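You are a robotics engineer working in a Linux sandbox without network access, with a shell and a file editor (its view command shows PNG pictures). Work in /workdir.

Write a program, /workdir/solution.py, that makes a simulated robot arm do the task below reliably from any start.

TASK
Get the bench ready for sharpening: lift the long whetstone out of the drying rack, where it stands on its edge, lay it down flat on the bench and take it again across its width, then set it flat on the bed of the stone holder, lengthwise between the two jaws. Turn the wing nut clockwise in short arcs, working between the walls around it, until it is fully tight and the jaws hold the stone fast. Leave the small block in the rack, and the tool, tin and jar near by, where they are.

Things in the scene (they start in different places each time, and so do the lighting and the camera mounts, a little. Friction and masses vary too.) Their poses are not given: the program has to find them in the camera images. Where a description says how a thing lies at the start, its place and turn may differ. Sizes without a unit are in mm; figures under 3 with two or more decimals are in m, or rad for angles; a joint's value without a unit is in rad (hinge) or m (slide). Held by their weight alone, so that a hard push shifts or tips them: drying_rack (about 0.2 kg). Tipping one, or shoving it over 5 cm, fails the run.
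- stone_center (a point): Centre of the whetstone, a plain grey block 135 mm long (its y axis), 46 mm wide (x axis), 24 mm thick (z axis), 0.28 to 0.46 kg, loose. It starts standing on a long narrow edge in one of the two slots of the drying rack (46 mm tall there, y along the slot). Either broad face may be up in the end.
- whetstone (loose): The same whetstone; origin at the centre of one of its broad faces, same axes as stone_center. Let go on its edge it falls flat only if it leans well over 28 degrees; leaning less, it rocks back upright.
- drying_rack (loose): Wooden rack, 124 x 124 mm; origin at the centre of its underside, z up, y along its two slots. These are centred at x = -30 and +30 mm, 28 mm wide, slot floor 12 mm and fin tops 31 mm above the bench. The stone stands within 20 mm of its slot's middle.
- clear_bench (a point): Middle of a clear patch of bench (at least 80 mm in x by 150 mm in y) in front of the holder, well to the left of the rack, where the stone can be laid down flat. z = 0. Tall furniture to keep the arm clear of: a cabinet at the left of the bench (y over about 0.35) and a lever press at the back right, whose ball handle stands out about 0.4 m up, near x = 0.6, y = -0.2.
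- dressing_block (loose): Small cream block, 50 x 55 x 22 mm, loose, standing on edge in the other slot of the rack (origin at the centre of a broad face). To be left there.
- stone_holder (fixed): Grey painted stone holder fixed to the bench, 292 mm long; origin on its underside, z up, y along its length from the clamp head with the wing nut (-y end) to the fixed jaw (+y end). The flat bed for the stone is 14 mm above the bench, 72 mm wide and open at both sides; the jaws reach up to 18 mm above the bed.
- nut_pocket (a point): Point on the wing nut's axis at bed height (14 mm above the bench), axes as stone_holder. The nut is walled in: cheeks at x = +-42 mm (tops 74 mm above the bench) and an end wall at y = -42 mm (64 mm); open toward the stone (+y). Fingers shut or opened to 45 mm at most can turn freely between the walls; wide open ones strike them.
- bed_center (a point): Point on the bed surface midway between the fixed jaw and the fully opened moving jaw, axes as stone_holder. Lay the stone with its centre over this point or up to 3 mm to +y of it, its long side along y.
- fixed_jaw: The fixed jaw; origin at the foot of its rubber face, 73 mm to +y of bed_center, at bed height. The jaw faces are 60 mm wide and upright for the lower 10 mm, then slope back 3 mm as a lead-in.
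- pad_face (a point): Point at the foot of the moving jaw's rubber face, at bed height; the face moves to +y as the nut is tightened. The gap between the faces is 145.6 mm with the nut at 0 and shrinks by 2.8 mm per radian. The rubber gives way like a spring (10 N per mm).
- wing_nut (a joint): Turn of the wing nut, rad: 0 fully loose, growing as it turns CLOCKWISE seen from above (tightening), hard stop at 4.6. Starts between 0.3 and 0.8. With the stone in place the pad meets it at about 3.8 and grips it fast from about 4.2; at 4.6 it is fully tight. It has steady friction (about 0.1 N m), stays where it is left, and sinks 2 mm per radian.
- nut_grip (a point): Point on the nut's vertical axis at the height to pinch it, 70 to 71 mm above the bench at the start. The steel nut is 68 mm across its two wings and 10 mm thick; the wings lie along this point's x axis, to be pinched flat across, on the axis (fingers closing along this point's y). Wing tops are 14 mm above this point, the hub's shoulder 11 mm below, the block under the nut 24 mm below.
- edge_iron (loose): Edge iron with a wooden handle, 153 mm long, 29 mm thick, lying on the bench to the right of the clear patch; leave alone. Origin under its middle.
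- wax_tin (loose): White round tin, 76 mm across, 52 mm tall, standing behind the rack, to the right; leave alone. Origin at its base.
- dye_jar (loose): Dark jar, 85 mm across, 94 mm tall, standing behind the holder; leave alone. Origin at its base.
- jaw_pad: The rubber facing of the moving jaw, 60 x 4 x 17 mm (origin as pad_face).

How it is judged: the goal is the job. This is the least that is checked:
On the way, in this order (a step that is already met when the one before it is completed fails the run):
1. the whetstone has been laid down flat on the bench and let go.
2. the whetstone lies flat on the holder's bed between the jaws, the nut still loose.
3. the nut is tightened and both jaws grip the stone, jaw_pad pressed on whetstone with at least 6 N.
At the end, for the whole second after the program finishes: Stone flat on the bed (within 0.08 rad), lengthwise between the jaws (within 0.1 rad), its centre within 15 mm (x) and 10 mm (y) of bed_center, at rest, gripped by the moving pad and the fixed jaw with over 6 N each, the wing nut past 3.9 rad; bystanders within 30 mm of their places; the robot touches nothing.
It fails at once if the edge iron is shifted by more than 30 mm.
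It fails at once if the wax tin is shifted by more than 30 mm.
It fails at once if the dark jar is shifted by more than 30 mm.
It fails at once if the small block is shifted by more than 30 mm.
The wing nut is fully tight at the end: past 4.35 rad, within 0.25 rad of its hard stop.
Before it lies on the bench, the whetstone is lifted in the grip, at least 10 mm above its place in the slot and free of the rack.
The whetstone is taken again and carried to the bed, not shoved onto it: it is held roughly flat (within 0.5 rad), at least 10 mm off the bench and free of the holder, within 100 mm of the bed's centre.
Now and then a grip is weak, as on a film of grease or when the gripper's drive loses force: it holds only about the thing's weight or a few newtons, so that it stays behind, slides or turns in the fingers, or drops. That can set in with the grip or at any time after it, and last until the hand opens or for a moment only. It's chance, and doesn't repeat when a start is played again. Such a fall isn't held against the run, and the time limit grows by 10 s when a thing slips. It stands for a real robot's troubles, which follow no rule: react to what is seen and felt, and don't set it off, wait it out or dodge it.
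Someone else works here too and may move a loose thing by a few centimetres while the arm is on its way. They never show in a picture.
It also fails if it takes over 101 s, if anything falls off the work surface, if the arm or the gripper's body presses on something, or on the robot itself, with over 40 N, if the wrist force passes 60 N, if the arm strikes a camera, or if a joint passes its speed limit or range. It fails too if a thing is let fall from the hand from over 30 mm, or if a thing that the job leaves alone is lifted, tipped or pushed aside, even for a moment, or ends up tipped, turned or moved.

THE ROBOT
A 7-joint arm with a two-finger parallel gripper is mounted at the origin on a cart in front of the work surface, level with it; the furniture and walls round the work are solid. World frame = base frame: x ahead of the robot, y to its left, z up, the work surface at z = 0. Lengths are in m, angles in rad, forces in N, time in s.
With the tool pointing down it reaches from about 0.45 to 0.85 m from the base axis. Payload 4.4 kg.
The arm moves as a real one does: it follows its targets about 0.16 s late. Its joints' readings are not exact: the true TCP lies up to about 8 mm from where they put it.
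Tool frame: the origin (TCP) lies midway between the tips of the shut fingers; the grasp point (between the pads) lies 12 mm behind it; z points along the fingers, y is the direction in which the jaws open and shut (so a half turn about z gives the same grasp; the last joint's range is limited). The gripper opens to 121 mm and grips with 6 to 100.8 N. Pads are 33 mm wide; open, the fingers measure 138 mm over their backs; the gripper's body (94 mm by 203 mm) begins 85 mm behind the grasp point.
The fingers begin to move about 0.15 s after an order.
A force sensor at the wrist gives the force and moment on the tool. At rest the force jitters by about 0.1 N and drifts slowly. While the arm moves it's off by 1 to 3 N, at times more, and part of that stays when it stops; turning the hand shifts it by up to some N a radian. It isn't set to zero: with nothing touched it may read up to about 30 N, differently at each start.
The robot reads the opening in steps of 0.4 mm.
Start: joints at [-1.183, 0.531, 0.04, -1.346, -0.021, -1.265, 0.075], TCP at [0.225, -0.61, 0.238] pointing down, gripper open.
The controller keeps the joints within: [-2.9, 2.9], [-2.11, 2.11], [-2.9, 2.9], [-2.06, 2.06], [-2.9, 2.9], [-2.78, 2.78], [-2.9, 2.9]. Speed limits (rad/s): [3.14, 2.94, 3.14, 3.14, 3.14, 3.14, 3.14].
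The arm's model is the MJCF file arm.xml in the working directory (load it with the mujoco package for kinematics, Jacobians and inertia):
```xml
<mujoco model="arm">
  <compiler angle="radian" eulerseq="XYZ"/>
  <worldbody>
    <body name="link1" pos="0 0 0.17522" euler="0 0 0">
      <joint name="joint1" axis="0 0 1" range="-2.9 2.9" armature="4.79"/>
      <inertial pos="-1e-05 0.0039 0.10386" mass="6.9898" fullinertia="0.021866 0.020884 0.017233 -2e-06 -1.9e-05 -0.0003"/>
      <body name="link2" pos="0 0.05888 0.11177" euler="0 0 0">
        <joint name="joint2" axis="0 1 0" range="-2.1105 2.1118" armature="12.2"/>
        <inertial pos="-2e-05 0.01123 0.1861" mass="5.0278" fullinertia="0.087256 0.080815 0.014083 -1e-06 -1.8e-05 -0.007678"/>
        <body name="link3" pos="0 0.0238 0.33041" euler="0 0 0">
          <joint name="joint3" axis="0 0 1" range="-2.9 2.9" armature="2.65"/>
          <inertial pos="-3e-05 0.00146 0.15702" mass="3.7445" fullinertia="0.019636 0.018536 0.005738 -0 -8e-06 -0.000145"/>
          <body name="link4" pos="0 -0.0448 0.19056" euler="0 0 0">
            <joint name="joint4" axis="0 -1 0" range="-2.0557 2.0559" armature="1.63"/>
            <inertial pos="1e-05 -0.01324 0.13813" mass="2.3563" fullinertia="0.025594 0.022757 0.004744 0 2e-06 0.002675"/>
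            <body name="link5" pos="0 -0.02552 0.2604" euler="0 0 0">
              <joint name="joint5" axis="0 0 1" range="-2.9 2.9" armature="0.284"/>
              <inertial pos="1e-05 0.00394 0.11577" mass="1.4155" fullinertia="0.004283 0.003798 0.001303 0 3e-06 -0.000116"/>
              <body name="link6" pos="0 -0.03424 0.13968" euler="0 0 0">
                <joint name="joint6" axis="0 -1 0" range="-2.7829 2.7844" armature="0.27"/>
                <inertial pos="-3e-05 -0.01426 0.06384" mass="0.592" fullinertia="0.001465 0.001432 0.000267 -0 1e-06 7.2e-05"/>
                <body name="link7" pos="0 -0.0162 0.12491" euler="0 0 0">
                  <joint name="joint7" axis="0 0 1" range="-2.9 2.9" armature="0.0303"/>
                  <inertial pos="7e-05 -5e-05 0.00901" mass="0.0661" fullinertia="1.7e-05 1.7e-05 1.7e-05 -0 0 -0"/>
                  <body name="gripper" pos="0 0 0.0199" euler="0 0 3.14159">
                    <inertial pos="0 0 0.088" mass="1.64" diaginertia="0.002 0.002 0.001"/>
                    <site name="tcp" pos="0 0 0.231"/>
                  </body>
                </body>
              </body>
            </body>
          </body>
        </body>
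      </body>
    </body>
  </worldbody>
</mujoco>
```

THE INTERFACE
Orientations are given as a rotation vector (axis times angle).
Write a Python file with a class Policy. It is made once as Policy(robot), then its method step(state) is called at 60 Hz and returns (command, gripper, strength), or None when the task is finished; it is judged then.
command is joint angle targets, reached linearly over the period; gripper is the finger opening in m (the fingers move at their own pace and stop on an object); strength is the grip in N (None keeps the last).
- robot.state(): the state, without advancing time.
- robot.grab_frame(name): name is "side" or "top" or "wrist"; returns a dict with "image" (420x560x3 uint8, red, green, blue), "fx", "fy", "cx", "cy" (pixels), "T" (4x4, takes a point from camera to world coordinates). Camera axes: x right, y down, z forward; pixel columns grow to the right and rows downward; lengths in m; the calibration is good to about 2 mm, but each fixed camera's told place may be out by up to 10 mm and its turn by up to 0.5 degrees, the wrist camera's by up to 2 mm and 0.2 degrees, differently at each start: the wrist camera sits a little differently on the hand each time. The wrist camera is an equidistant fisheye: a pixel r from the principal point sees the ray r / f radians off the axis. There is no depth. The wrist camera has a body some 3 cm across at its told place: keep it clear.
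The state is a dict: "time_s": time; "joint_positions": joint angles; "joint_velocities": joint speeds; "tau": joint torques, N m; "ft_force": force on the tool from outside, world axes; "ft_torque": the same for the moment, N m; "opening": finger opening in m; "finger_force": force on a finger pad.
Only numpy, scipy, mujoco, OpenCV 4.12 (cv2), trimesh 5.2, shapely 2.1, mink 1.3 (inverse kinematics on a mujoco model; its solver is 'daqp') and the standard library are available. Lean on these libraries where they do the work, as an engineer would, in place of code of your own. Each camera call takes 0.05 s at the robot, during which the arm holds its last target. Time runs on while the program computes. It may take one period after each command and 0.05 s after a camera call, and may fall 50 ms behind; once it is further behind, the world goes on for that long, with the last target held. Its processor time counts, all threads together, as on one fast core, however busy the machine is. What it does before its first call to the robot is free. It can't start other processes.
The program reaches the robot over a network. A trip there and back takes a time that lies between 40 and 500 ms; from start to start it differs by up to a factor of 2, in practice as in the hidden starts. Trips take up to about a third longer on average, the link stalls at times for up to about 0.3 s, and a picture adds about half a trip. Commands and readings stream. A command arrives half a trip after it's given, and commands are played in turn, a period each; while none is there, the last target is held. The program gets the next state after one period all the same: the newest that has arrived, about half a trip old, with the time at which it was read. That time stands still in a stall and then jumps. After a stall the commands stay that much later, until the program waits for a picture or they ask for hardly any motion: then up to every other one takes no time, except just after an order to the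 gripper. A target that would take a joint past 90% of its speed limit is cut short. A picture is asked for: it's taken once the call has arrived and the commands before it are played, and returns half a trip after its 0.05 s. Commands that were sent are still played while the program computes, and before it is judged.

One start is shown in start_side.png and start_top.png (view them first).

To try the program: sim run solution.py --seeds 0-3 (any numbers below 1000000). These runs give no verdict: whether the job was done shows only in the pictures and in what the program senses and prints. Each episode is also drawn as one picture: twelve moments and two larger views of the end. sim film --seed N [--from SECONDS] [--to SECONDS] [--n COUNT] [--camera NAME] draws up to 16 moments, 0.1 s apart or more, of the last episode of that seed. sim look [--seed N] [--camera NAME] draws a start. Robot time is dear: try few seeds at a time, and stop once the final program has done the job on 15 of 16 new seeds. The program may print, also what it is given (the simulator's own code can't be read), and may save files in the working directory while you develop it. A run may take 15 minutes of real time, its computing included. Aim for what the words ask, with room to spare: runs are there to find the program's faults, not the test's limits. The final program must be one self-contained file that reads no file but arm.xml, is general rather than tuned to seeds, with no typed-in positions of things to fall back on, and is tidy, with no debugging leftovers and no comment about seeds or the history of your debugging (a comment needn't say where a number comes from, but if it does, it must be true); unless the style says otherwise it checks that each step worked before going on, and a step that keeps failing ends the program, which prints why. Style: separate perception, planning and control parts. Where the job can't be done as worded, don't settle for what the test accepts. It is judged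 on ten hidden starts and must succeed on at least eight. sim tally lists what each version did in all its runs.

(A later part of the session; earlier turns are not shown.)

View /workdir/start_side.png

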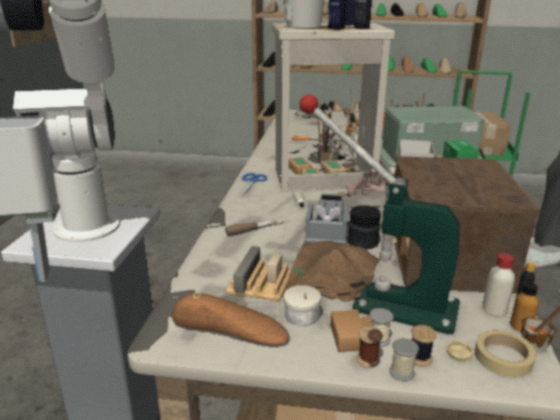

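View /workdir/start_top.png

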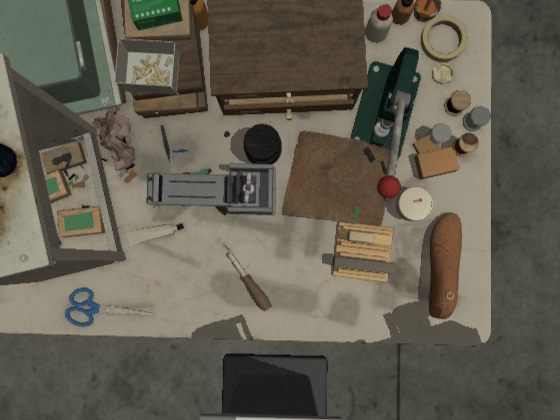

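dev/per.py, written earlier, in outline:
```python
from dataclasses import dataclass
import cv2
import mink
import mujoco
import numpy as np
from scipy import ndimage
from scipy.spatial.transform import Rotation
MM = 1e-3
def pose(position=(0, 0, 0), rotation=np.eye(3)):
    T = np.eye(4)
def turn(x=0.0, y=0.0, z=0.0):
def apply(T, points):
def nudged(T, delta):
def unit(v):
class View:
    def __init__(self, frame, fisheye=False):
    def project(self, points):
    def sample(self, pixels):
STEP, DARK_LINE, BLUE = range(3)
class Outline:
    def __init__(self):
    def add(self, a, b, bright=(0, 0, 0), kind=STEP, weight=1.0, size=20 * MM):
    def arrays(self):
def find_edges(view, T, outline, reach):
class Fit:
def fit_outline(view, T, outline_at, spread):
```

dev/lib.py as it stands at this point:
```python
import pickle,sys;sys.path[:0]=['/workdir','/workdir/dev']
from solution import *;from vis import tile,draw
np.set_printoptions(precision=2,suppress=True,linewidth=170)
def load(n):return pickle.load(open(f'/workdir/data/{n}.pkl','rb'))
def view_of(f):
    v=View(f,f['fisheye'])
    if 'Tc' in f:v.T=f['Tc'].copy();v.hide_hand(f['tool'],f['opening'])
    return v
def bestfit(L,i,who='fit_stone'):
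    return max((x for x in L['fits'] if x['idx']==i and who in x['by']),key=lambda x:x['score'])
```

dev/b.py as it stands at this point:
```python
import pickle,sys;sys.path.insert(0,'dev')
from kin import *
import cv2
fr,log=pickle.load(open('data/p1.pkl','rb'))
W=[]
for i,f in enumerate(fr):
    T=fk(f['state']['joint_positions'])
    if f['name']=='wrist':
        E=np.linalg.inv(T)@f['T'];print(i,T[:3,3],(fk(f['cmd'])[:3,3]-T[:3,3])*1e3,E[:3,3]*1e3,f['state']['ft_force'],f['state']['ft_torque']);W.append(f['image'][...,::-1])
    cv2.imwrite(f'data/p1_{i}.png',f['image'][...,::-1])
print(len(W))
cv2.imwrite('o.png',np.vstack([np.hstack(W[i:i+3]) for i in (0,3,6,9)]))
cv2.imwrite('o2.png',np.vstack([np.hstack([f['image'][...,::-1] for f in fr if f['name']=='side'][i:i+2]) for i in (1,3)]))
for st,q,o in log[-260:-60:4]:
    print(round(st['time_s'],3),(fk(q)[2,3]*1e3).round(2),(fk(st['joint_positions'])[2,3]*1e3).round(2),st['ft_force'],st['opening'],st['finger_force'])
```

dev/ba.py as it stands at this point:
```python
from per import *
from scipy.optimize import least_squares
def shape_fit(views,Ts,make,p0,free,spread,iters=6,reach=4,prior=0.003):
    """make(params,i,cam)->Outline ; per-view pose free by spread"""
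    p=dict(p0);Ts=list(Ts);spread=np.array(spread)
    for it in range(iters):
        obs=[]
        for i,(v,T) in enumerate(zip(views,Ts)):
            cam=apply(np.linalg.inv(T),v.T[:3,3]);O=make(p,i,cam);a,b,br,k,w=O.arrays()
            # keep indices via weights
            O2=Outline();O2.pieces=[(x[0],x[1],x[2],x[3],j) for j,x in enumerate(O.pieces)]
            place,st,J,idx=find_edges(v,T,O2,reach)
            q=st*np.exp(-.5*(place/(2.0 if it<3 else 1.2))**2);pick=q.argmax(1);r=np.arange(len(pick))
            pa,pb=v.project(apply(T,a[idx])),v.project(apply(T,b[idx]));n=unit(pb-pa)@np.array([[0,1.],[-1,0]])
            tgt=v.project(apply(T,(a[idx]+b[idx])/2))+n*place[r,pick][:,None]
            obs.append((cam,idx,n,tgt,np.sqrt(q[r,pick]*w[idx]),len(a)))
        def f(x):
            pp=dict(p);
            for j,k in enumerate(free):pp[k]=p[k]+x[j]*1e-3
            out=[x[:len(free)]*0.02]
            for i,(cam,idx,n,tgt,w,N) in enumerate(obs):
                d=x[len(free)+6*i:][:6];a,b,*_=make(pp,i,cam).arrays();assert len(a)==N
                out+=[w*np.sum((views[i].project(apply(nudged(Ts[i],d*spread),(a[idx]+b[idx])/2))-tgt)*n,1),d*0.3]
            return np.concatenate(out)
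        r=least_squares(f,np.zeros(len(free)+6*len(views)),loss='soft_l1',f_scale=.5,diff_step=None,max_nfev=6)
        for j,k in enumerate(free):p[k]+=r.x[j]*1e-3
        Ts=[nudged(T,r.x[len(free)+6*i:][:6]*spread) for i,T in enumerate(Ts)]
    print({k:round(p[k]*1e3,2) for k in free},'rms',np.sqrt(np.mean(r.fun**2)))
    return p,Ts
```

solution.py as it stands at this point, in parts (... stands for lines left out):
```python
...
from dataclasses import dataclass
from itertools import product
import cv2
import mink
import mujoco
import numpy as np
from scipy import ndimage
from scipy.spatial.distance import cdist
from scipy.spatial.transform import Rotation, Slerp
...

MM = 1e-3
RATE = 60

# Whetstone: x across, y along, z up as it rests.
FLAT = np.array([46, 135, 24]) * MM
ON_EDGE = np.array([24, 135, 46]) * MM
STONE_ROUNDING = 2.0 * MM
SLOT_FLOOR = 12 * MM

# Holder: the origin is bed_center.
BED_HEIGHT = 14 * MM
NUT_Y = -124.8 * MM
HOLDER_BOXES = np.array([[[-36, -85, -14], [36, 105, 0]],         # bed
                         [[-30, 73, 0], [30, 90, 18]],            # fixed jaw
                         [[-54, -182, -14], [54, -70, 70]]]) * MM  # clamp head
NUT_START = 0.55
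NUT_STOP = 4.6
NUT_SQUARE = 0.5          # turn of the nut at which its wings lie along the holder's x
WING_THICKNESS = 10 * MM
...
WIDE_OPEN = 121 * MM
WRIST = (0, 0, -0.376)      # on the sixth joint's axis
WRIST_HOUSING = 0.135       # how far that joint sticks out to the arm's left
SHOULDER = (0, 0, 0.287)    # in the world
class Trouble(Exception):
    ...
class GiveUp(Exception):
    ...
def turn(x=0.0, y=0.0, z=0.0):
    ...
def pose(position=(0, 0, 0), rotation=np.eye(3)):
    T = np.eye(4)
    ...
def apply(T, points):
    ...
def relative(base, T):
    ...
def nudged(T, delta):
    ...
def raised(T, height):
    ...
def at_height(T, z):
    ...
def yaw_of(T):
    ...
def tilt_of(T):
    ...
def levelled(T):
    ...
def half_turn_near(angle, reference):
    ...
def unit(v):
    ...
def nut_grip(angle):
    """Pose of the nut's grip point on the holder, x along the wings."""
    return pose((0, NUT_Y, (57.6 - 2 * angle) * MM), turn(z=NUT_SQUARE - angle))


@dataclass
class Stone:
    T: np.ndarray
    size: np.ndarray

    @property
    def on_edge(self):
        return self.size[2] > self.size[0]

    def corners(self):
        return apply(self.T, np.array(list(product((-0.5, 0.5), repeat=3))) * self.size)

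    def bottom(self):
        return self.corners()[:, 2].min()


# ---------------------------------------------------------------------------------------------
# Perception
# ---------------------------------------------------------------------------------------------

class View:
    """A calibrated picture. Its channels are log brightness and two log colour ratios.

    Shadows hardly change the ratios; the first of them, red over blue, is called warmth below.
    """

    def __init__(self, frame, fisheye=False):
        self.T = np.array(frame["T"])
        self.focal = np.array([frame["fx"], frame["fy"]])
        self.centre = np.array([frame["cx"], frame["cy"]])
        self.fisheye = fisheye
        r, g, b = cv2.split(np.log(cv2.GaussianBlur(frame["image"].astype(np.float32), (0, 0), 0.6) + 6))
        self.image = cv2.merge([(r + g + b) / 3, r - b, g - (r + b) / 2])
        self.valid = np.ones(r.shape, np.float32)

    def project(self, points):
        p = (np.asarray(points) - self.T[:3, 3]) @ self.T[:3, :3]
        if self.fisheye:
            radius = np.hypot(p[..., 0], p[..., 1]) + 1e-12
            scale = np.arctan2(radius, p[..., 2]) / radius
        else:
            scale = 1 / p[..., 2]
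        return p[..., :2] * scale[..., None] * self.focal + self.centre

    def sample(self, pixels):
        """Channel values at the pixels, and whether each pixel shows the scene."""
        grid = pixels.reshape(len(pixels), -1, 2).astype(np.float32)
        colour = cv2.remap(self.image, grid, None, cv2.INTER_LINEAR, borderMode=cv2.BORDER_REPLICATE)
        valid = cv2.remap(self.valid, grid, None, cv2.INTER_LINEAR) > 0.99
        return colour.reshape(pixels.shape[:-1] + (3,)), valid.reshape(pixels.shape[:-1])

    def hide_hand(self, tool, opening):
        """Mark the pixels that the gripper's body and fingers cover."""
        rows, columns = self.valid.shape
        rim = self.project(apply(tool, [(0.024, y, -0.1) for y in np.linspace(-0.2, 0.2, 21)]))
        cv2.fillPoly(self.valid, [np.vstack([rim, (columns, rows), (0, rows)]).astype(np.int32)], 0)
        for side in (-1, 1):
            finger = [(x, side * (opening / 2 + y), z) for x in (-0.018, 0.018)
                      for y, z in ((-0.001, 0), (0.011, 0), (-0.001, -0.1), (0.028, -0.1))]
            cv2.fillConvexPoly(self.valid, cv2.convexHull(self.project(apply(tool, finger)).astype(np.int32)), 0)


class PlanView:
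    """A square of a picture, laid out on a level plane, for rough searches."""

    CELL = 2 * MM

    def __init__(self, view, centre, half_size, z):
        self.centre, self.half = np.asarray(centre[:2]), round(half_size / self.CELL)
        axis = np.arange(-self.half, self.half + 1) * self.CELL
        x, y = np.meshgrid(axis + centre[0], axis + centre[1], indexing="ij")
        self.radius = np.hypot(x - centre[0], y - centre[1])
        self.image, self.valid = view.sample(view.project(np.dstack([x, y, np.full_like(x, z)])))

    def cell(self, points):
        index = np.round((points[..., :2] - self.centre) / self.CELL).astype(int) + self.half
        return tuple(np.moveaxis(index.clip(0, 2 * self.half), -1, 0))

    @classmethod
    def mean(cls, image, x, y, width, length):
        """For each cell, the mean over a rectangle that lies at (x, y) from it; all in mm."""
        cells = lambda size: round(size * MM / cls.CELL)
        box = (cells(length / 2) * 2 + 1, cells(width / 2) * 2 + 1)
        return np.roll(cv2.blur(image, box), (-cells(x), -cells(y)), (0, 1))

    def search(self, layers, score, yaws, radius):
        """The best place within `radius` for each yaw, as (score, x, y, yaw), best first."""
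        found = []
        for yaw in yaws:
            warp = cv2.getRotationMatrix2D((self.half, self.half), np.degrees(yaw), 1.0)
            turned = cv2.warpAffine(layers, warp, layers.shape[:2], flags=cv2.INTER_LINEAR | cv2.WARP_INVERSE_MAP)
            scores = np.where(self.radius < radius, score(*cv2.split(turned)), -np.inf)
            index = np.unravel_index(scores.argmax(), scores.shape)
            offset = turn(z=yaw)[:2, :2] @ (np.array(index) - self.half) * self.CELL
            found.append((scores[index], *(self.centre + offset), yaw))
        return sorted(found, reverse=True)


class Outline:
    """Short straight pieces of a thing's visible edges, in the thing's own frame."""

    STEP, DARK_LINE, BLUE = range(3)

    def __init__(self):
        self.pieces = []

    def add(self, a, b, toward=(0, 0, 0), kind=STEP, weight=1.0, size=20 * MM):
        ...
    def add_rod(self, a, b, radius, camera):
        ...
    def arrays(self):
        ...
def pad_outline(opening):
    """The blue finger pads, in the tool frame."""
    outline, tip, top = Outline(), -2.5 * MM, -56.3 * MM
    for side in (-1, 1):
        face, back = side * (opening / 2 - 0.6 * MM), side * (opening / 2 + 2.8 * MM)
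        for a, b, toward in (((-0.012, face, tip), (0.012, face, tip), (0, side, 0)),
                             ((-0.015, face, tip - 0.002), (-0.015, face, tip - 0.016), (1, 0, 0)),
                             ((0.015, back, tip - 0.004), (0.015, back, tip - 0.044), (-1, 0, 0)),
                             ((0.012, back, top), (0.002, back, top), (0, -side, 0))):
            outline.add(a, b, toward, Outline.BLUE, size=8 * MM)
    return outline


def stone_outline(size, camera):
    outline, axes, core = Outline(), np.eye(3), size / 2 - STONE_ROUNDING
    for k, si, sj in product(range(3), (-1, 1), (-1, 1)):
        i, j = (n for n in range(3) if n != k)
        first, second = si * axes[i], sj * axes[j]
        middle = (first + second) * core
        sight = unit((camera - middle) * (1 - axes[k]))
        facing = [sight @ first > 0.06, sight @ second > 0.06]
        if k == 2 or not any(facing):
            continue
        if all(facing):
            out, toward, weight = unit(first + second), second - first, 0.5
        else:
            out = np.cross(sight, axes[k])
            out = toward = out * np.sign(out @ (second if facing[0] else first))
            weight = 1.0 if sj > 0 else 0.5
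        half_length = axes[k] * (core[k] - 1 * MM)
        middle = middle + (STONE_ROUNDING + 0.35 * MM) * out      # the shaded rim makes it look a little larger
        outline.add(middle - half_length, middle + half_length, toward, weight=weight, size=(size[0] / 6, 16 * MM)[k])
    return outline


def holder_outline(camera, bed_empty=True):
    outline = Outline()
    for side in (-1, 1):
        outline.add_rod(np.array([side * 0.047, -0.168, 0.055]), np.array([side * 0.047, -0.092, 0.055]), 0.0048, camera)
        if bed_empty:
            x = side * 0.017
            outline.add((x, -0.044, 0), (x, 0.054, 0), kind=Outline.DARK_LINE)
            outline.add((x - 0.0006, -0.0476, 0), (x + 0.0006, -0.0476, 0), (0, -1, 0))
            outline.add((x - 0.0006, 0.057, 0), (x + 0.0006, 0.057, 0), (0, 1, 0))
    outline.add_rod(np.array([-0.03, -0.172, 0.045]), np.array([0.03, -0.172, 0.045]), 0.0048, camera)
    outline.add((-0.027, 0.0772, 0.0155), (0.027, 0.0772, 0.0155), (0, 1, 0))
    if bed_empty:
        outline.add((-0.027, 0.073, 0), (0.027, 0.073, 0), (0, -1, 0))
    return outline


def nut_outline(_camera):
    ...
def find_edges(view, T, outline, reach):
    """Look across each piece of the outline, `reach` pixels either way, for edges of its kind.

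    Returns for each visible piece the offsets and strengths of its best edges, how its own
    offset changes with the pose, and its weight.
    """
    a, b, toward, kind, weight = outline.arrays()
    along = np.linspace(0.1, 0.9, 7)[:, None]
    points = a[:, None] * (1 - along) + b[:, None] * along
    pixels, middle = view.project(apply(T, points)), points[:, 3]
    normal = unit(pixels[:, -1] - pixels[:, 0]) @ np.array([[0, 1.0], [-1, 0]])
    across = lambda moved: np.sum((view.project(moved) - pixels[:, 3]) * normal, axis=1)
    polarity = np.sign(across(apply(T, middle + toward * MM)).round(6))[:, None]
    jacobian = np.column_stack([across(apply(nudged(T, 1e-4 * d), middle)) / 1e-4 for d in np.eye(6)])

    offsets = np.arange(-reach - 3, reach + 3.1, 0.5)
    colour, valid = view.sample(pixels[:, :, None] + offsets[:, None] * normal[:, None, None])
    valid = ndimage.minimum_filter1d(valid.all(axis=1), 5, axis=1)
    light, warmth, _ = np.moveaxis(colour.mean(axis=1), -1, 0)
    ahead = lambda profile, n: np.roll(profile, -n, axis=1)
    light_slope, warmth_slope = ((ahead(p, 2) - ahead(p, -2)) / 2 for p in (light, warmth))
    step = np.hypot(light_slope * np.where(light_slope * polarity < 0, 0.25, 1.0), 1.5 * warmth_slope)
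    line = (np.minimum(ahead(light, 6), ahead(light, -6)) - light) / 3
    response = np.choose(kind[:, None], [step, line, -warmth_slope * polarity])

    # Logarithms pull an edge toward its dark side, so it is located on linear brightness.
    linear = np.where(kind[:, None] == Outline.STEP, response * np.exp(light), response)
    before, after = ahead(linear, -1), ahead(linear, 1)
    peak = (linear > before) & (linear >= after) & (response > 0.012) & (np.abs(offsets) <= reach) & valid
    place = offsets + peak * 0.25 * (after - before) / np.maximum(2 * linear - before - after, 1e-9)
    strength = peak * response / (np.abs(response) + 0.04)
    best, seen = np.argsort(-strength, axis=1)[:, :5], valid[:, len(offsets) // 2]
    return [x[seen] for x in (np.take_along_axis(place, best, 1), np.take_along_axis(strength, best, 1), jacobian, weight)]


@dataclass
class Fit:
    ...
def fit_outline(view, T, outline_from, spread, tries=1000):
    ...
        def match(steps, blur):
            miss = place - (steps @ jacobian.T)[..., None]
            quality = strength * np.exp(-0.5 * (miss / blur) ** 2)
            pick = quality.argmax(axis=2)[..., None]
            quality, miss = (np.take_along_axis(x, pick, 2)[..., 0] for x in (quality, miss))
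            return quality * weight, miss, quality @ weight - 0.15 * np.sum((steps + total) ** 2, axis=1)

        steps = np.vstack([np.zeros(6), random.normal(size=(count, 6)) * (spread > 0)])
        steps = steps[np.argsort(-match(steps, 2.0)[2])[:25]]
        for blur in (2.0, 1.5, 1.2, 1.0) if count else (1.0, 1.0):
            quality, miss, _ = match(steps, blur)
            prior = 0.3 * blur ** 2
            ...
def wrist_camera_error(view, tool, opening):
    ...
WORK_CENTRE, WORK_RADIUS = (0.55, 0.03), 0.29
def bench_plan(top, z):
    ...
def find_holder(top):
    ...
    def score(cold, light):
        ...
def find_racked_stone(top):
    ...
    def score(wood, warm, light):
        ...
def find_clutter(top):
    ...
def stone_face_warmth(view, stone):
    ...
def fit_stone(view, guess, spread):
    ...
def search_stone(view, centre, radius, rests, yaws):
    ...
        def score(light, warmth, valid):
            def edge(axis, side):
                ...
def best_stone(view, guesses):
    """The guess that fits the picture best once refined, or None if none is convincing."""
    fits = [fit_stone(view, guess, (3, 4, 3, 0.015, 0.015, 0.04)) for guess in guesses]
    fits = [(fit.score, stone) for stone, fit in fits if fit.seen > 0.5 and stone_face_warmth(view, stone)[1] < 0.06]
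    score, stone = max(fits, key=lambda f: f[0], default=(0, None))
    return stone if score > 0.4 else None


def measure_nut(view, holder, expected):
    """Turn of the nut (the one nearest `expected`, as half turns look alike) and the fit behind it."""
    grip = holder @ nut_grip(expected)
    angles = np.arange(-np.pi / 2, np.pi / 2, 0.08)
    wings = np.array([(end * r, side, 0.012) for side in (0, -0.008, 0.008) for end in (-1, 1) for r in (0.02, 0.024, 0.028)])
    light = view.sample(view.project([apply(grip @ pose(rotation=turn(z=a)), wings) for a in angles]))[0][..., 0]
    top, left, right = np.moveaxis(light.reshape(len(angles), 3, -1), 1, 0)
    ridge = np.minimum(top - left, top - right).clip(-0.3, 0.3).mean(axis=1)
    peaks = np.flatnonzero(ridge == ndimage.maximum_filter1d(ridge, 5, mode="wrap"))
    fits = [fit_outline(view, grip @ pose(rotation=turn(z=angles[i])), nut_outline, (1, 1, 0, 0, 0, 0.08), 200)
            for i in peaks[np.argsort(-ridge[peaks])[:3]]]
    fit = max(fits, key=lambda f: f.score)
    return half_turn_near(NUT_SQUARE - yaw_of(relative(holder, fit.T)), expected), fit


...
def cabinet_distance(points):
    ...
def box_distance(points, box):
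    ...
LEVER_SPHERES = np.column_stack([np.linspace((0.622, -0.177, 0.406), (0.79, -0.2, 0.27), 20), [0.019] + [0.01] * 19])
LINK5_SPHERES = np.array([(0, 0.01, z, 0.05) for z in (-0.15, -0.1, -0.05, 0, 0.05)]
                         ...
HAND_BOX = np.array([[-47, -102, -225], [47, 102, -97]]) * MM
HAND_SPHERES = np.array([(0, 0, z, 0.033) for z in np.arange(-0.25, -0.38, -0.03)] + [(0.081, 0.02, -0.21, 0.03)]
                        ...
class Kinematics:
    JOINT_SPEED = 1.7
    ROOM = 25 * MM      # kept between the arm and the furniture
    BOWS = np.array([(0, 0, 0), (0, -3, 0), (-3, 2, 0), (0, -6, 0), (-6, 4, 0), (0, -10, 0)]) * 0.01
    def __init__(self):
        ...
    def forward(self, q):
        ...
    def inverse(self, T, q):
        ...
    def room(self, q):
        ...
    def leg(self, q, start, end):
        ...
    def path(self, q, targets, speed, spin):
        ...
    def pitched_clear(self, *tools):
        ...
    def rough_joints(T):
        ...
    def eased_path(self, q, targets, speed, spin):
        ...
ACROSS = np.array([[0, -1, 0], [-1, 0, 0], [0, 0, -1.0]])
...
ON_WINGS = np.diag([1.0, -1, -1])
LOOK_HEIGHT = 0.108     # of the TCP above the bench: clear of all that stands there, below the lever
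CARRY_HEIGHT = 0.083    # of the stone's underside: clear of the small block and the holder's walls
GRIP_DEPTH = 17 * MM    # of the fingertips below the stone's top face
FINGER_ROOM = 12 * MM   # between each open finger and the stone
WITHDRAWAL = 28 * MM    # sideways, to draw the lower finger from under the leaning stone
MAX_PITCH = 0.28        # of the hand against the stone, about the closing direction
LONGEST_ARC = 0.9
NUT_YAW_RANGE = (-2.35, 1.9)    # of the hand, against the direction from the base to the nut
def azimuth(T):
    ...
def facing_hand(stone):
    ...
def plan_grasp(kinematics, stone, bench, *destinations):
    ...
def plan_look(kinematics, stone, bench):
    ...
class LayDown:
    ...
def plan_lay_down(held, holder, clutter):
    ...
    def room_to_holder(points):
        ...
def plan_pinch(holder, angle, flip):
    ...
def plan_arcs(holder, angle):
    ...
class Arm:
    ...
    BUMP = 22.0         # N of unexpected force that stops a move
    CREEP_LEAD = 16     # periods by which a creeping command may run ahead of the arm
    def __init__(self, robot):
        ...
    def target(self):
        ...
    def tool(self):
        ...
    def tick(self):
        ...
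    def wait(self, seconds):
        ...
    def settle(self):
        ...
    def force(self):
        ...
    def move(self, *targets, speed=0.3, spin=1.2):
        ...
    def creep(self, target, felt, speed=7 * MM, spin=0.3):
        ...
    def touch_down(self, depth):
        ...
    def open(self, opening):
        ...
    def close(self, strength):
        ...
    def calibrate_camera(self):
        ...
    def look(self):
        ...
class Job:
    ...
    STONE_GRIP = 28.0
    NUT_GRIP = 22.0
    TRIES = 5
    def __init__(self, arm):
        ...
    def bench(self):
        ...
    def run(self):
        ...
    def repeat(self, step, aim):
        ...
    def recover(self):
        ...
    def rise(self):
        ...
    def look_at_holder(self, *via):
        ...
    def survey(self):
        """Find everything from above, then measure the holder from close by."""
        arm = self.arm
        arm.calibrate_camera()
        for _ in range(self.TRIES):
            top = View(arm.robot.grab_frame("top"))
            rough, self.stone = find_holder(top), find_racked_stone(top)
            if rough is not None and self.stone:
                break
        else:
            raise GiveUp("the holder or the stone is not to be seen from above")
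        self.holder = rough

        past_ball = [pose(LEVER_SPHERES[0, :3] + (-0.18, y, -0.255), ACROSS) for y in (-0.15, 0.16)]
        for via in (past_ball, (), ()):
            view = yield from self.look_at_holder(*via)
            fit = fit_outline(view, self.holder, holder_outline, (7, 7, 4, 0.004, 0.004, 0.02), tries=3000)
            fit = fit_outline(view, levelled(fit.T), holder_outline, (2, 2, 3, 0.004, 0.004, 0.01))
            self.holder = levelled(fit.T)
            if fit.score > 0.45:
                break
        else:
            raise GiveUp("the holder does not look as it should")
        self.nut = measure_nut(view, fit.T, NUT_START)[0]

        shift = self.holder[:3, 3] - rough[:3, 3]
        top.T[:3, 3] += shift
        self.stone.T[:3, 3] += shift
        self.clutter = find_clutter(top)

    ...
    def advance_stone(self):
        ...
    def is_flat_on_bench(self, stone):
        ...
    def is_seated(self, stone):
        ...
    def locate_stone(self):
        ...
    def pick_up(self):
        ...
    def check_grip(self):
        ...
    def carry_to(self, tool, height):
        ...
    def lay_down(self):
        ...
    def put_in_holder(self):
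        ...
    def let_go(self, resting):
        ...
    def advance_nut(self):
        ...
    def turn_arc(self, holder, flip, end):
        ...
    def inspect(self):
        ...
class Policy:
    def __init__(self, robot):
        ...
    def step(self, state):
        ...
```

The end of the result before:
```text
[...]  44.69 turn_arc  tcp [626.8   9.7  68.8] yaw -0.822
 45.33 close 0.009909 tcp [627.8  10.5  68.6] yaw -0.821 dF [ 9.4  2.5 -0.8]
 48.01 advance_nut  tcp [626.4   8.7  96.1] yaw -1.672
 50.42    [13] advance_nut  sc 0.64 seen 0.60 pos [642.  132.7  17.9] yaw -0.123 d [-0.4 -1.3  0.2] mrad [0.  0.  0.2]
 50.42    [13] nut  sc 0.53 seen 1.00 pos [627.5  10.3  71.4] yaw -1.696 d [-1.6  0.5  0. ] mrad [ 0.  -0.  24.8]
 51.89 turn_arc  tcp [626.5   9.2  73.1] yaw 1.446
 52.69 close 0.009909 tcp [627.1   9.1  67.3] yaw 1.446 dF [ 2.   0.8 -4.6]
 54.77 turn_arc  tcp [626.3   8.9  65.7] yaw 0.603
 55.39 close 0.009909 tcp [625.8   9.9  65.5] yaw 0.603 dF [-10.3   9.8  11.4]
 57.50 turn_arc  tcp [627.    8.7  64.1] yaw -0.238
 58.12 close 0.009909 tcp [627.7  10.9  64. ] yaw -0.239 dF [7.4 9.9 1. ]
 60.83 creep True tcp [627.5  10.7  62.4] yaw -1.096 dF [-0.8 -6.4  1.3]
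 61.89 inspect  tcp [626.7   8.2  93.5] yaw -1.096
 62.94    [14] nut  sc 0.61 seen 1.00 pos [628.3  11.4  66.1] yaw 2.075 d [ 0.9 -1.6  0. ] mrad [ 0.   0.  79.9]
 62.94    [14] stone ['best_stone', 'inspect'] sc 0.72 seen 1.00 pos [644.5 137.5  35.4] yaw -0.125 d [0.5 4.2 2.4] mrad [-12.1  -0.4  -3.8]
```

```bash
cd /workdir; cat > dev/show.py <<'E'
from lib import *
ims=[]
for a in sys.argv[1:]:
    n,i=a.split(':');L=load(n);i=int(i);f=L['frames'][i];fs=[x for x in L['fits'] if x['idx']==i]
    st=[x for x in fs if 'fit_stone' in x['by']];x=max(st,key=lambda x:x['score']) if st else [x for x in fs if 'measure_nut' not in x['by']][-1]
    P=np.vstack([x['a'],x['b']]);c=(P.min(0)+np.minimum(P.max(0),[560,290]))/2;W,H,s=130,260,3
    lo=np.clip(c-[W/2,H/2],0,[560-W,420-H]).astype(int)
    im=f['image'][lo[1]:lo[1]+H,lo[0]:lo[0]+W,::-1].astype(float);im=cv2.resize((255*(im/200)**.75).clip(0,255).astype('u1'),None,fx=s,fy=s,interpolation=cv2.INTER_CUBIC)
    for p,q in zip(x['a'],x['b']):
        g=lambda p:tuple((((p-lo+.5)*s-.5)*16).astype(int));cv2.line(im,g(p*.75+q*.25),g(q*.75+p*.25),(0,0,255),1,cv2.LINE_AA,4)
    cv2.putText(im,a,(2,14),0,.5,(0,255,255));ims.append(im)
cv2.imwrite('o.png',tile(ims,5))
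E
python dev/show.py s14_0:11 s14_0:15 s20_0:11 s3_0:11 s20_0:2 s14_0:9 s14_0:10 s14_0:14 s20_0:7 s20_0:6
python - <<'E'
import sys;sys.path.insert(0,'/workdir/dev')
from lib import *
import matplotlib
E
python - <<'E'
import sys;sys.path.insert(0,'/workdir/dev')
from lib import *
def plot(n,t0,t1):
    L=load(n);lg=[l for l in L['log'] if t0<=l[0]['time_s']<=t1];t=np.array([l[0]['time_s'] for l in lg]);im=np.full((260,1700,3),255,'u1')
    X=((t-t0)/(t1-t0)*1700)
    F=np.array([l[0]['ft_force'] for l in lg]);M=np.array([l[0]['ft_torque'] for l in lg])
    for y,c in(([l[0]['finger_force']*5 for l in lg],(0,0,255)),([min(l[0]['opening']*3000,200) for l in lg],(255,0,0)),((F[:,2]-F[0,2])*8+100,(0,140,0)),((M[:,0]-M[0,0])*200+100,(200,0,200))):
        cv2.polylines(im,[np.c_[X,250-np.array(y)].astype('i4')],False,c)
    for k in range(int(t0),int(t1),2):cv2.putText(im,str(k),(int((k-t0)/(t1-t0)*1700),258),0,.4,(0,0,0))
    cv2.putText(im,n,(2,14),0,.5,(0,0,0));return im
cv2.imwrite('/workdir/o2.png',np.vstack([plot('s1_1',6,30),plot('s14_0',12,36),plot('s14_0',38,62),plot('s20_0',12,38),plot('s3_0',12,40)]))
E
```

View /workdir/o.png

View /workdir/o2.png

```text
Traceback (most recent call last):
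  File "<stdin>", line 3, in <module>
ModuleNotFoundError: No module named 'matplotlib'
```

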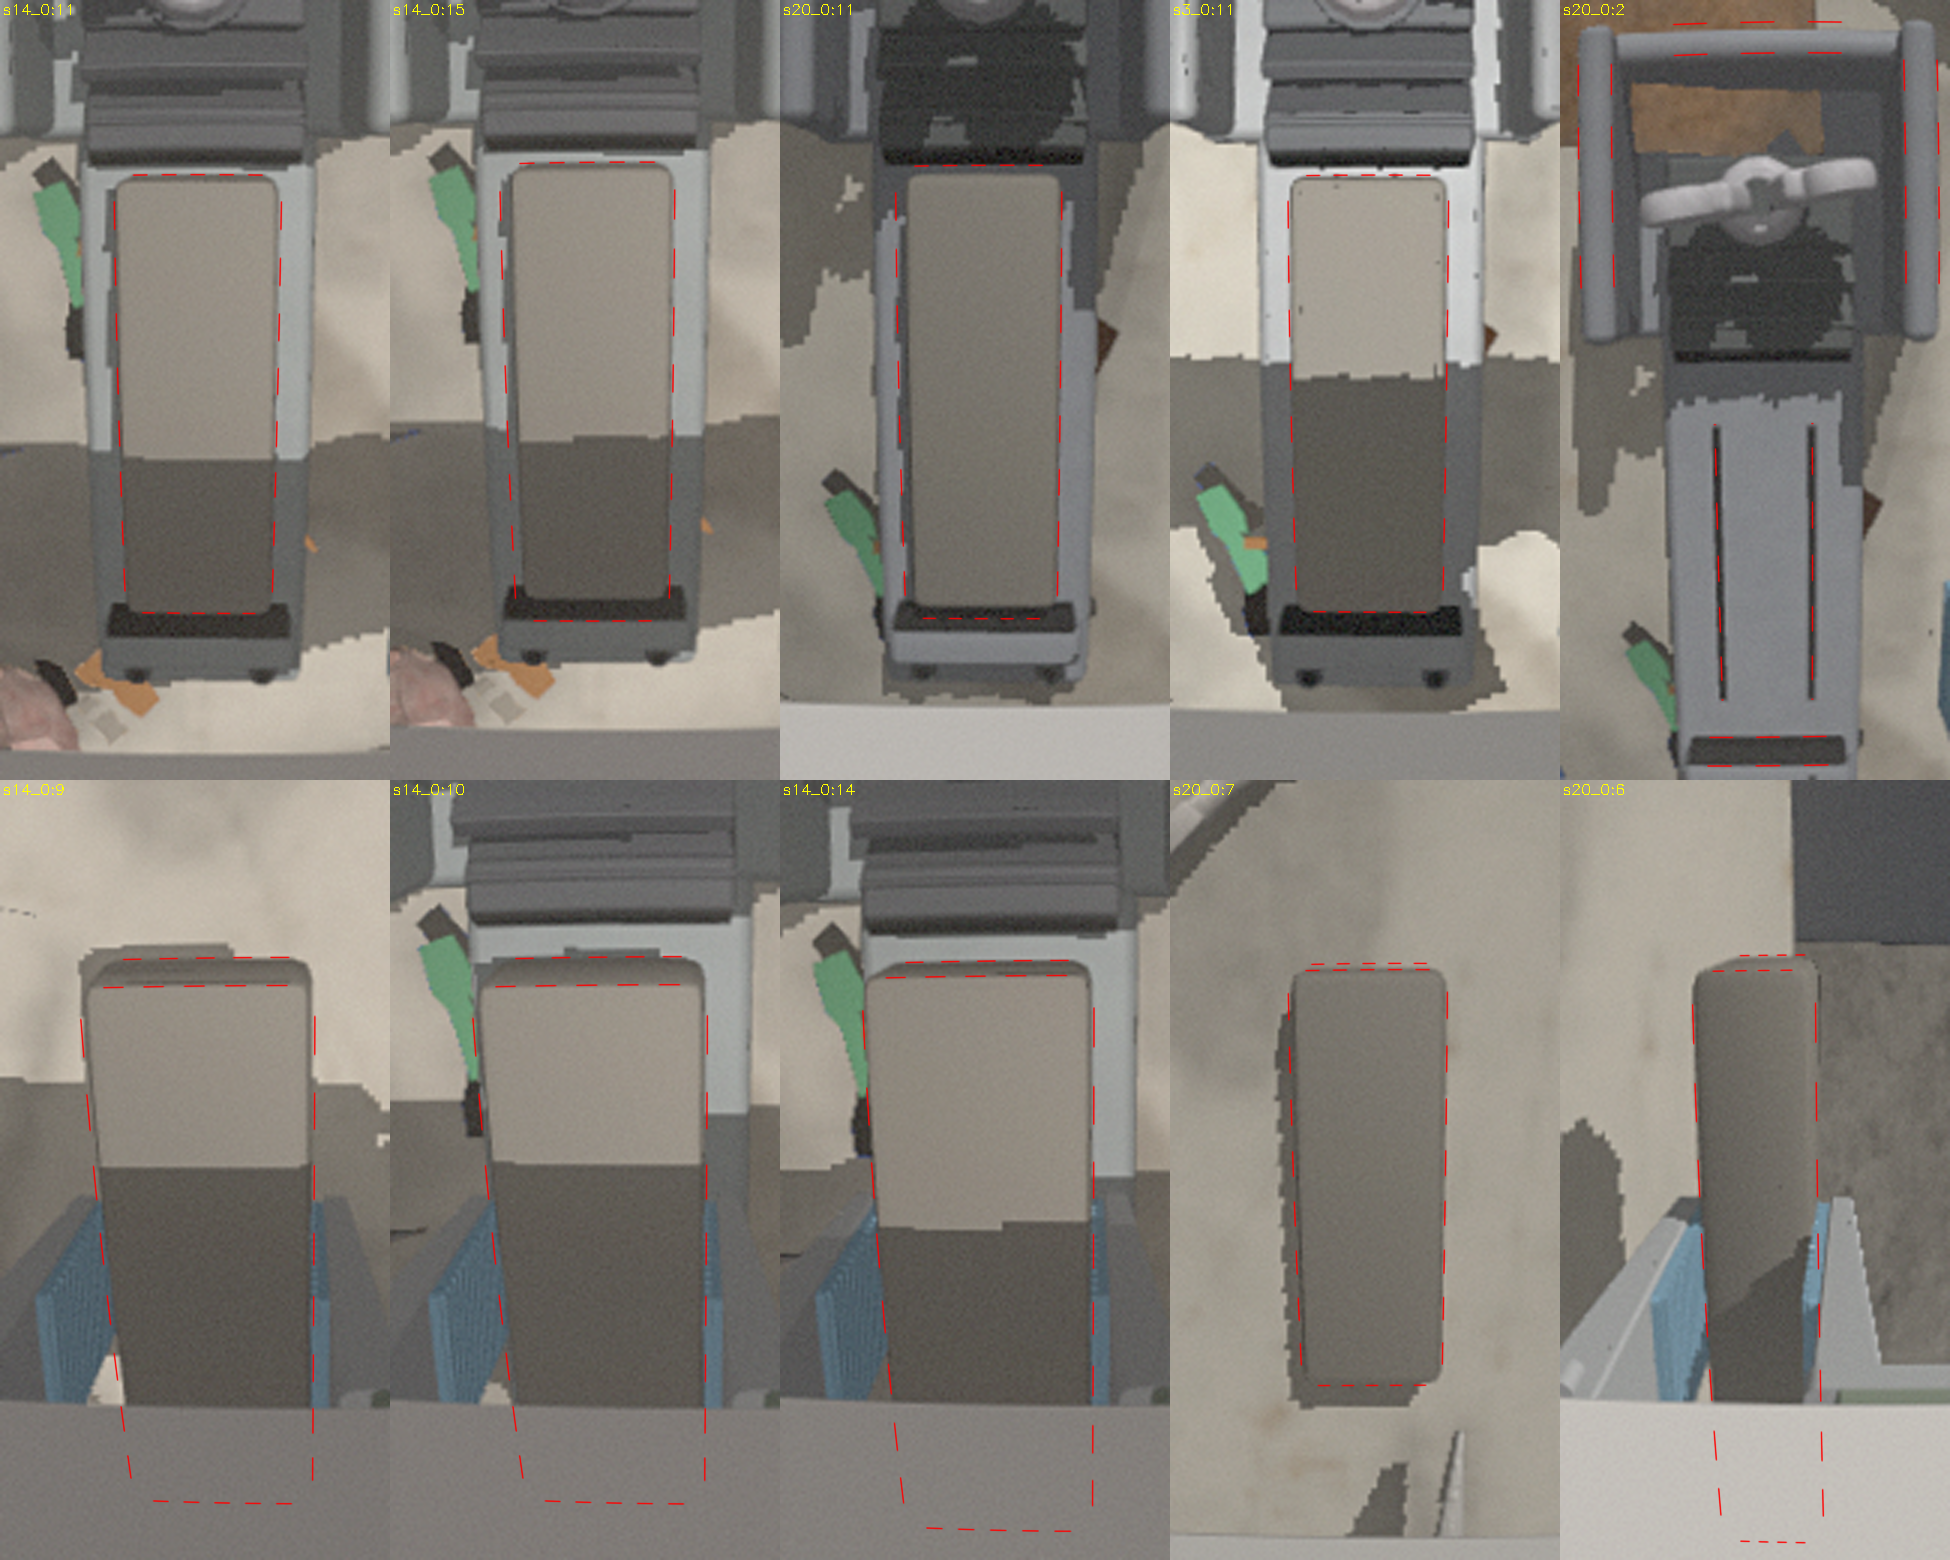

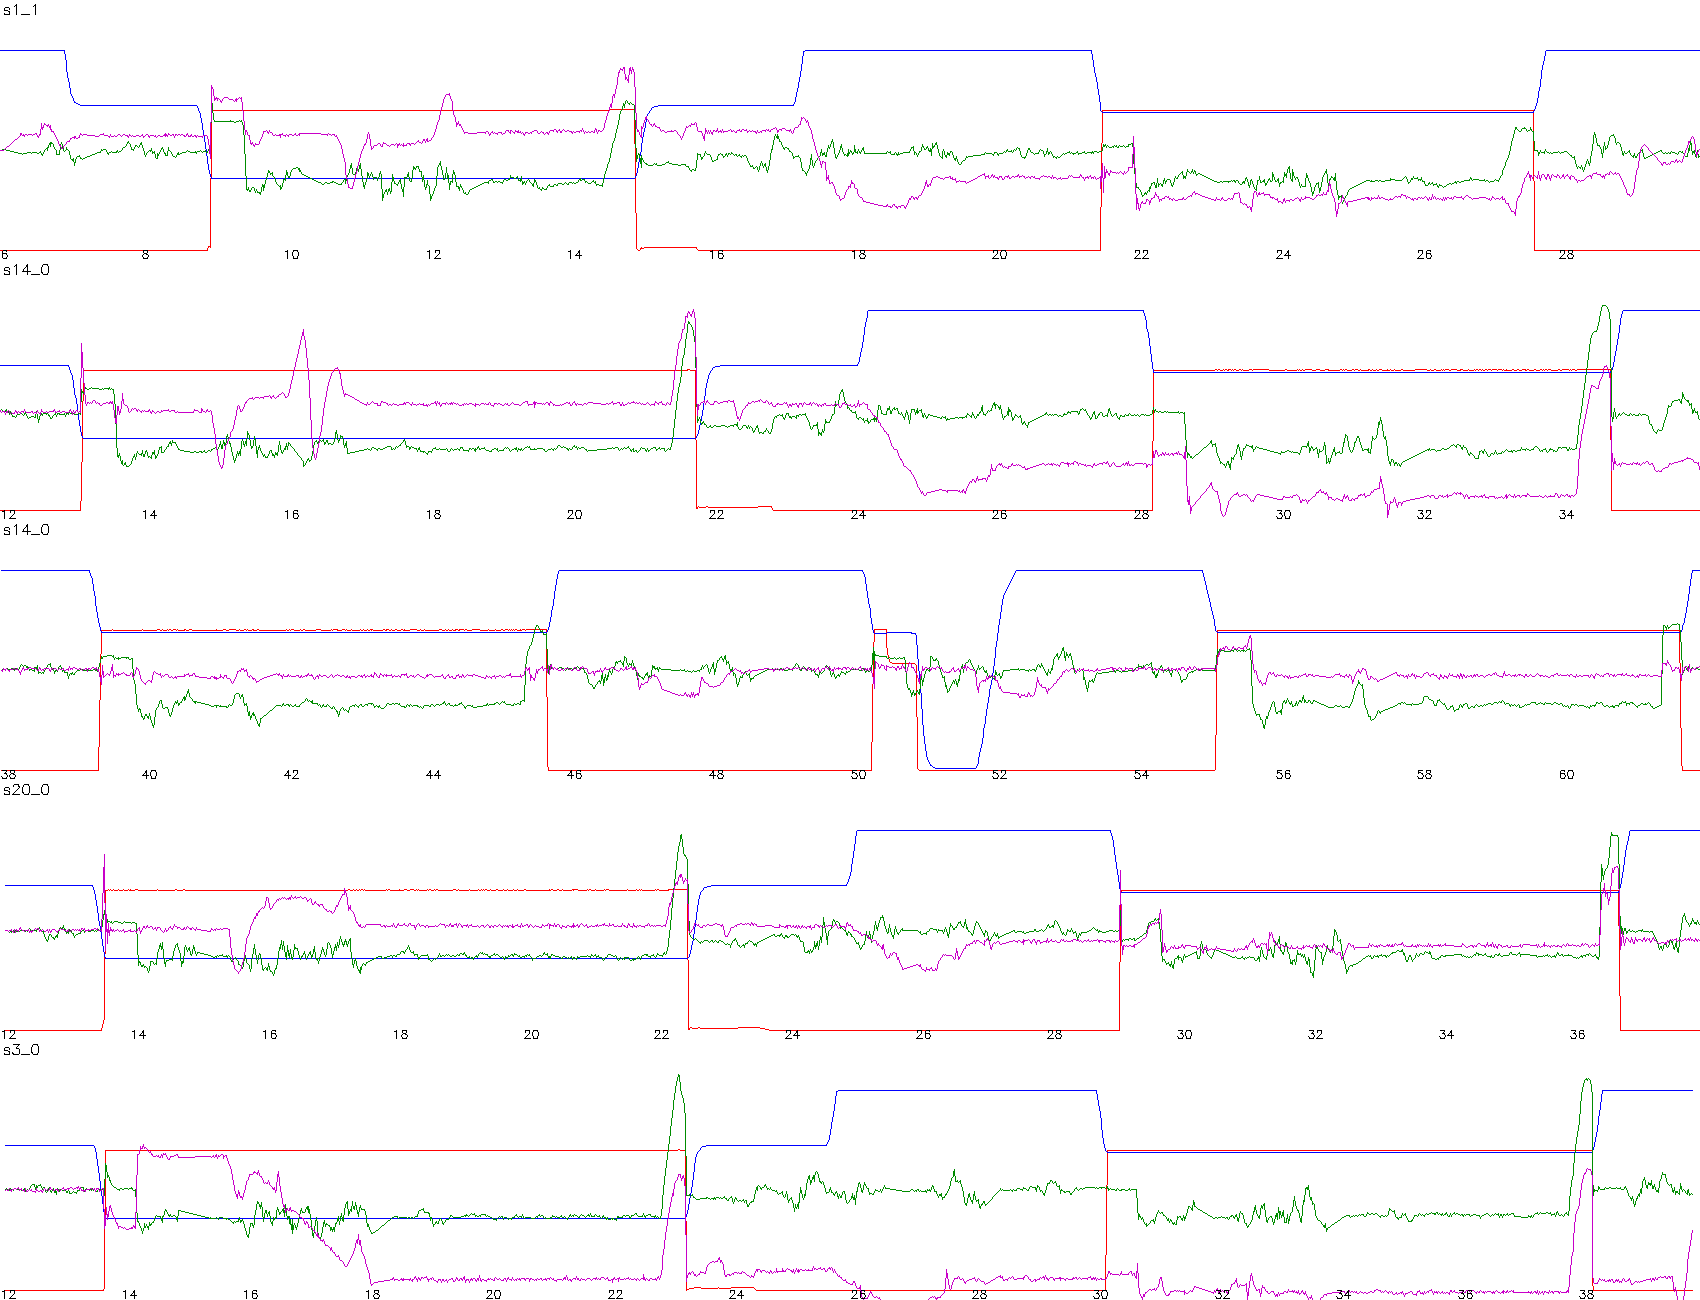

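```bash
cd /workdir; python - <<'E'
s=open('solution.py').read()
s=s.replace("Outline(), -2.5 * MM, -56.3 * MM","Outline(), -4.1 * MM, -57.9 * MM")
s=s.replace("STEP, DARK_LINE, BLUE = range(3)","STEP, RIM, DARK_LINE, BLUE = range(4)     # a rim is a step with a plain face inside it")
a=s.index("def stone_outline");b=s.index("def holder_outline")
s=s[:a]+'''def stone_outline(size, camera):
    """The level edges of the stone's rounded box that the camera sees."""
    outline, axes, core = Outline(), np.eye(3), size / 2 - STONE_ROUNDING
    for along, side, level in product((0, 1), (-1, 1), (-1, 1)):
        wall, face = side * axes[1 - along], level * axes[2]
        middle = (wall + face) * core
        sight = unit((camera - middle) * (1 - axes[along]))
        sees_wall, sees_face = sight @ wall * size[2] > 1.5 * MM, sight @ face > 0
        if sees_wall and sees_face:
            out, toward, kind, weight = unit(wall + face), face - wall, Outline.STEP, 0.6
        elif sees_wall or sees_face:
            out = np.cross(sight, axes[along])
            out = toward = out * np.sign(out @ (face if sees_wall else wall))
            kind, weight = (Outline.STEP, 0.5) if sees_wall else (Outline.RIM, 1.0)
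        else:
            continue
        middle, half = middle + (STONE_ROUNDING + STONE_HALO[along]) * out, axes[along] * (core[along] - 1 * MM)
        outline.add(middle - half, middle + half, toward, kind, weight, size=(size[0] / 6, 16 * MM)[along])
    return outline


'''+s[b:]
s=s.replace("STONE_ROUNDING = 2.0 * MM\n","STONE_ROUNDING = 2.0 * MM\nSTONE_HALO = [0.0, 0.0]\n")
s=s.replace('''    step = np.hypot(light_slope * np.where(light_slope * polarity < 0, 0.25, 1.0), 1.5 * warmth_slope)
''','''    step = np.hypot(light_slope * np.where(light_slope * polarity < 0, 0.35, 1.0), 2 * warmth_slope)
''')
s=s.replace("[step, line, -warmth_slope * polarity]","[step, step, line, -warmth_slope * polarity]")
s=s.replace("kind[:, None] == Outline.STEP, response * np.exp(light)","kind[:, None] <= Outline.RIM, response * np.exp(light)")
s=s.replace("offsets = np.arange(-reach - 3, reach + 3.1, 0.5)","offsets = np.arange(-reach - 9, reach + 9.1, 0.5)")
s=s.replace('''    strength = peak * response / (np.abs(response) + 0.04)
''','''    strength = peak * response / (np.abs(response) + 0.04)

    # An edge with another one a few pixels inside it is no rim; mostly it bounds the thing's shadow.
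    nearby = ndimage.maximum_filter1d(np.hypot(light_slope, 2 * warmth_slope) * valid, 9, axis=1)
    inside = np.where(polarity > 0, ahead(nearby, -11), ahead(nearby, 11))
    strength *= 1 - (kind[:, None] == Outline.RIM) * 0.7 * ((inside - 0.02) / 0.04).clip(0, 1)
''')
s=s.replace("quality @ weight - 0.15 * np.sum","quality @ weight - 0.3 * np.sum").replace("prior = 0.3 * blur ** 2","prior = 0.6 * blur ** 2")
open('solution.py','w').write(s)
s=open('dev/lib.py').read()
s+='''
def views(n):
    """views with the camera correction recomputed by the current code"""
    L=load(n);K=Kinematics();tool=K.forward(L['log'][0][0]['joint_positions']);err=wrist_camera_error(View(L['frames'][0],True),tool,.12111);out={}
    for i,f in enumerate(L['frames']):
        if 'Tc' in f:
            v=View(f,True);v.T[:3,3]-=f['tool'][:3,:3]@err;v.hide_hand(f['tool'],f['opening']);out[i]=v
    return L,out,err
'''
open('dev/lib.py','w').write(s)
E
sed -i 's/^from per import \*/from lib import */' dev/ba.py; sed -i 's/O2=Outline()/O2=Outline()/' dev/ba.py
cat > dev/m.py <<'E'
from ba import *
import solution
def holder(p,i,cam):
    O=Outline()
    for s in(-1,1):
        x=s*p['gx'];O.add((x,-.044,0),(x,.054,0),kind=Outline.DARK_LINE)
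        O.add((x-.0006,p['g0'],0),(x+.0006,p['g0'],0),(0,-1,0));O.add((x-.0006,p['g1'],0),(x+.0006,p['g1'],0),(0,1,0))
        O.add_rod(np.array([s*p['rx'],-.168,p['rz']]),np.array([s*p['rx'],-.092,p['rz']]),p['rr'],cam)
    O.add_rod(np.array([-.03,p['ey'],p['ez']]),np.array([.03,p['ey'],p['ez']]),p['rr'],cam)
    O.add((-.027,.073,0),(.027,.073,0),(0,-1,0));O.add((-.027,p['jy'],p['jz']),(.027,p['jy'],p['jz']),(0,1,0))
    return O
p0=dict(gx=.017,g0=-.0478,g1=.057,rx=.0472,rz=.057,rr=.0048,ey=-.172,ez=.0473,jy=.0772,jz=.0155)
V=[];Ts=[];D={}
for n in('s1_1','s3_0','s14_0','s20_0'):
    L,v,err=views(n);print(n,err*1e3);D[n]=L,v;T=at_height(levelled([x for x in L['fits'] if x['idx']==2 and x['by'][0]=='survey'][-1]['T']),.012)
    V.append(v[2]);Ts.append(fit_outline(v[2],T,lambda c:holder(p0,0,c),(3,3,0,0,0,.01)).T)
fr,log=pickle.load(open('data/p1.pkl','rb'));K=Kinematics();err=views('s1_1')[2]
for i in(8,10,12,15):
    f=fr[i];v=View(f,True);T=K.forward(f['state']['joint_positions']);v.T[:3,3]-=T[:3,:3]@err;v.hide_hand(T,f['state']['opening']);V.append(v);Ts.append(fit_outline(v,Ts[0],lambda c:holder(p0,0,c),(3,3,0,0,0,.01)).T)
p,T2=shape_fit(V,Ts,holder,p0,list(p0),[.003,.003,.0001,.001,.001,.01],iters=5)
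for v,T in zip(V,T2):
    f=fit_outline(v,T,lambda c:holder(p,0,c),(3,3,3,.003,.003,.01));print(T[:3,3]*1e3,f.T[:3,3]*1e3,Rotation.from_matrix(f.T[:3,:3]).as_rotvec()*1e3,round(f.score,2))
# stone: free height against the touched one
for halo in([0,0],[0,.0003],[-.0004,.0003]):
  solution.STONE_HALO[:]=halo;print(halo)
  for n,idx in(('s1_1',(3,8,12,15)),('s3_0',(3,7,11,15)),('s14_0',(3,7,11,15,17)),('s20_0',(3,7,11,14))):
    L,v=D[n];r=[]
    for i in idx:
        T=levelled(bestfit(L,i)['T']);size=ON_EDGE if i==3 else FLAT;z=.0325 if i==3 else .0093 if T[0,3]<.52 else .024
        s,f=fit_stone(v[i],Stone(at_height(T,z),size),(3,4,3,.01,.01,.02));r.append(f'{(s.T[2,3]-z)*1e3:5.1f}({f.score:.2f})')
    print('  ',n,*r)
E
cd /workdir; PYTHONPATH=dev python dev/m.py
```

```text
Traceback (most recent call last):
  File "/workdir/dev/m.py", line 1, in <module>
    from ba import *
  File "/workdir/dev/ba.py", line 1, in <module>
    from lib import *
  File "/workdir/dev/lib.py", line 2, in <module>
    from solution import *;from vis import tile,draw
    ^^^^^^^^^^^^^^^^^^^^^^
  File "/workdir/solution.py", line 13, in <module>
    import cv2
ModuleNotFoundError: No module named 'cv2'
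```

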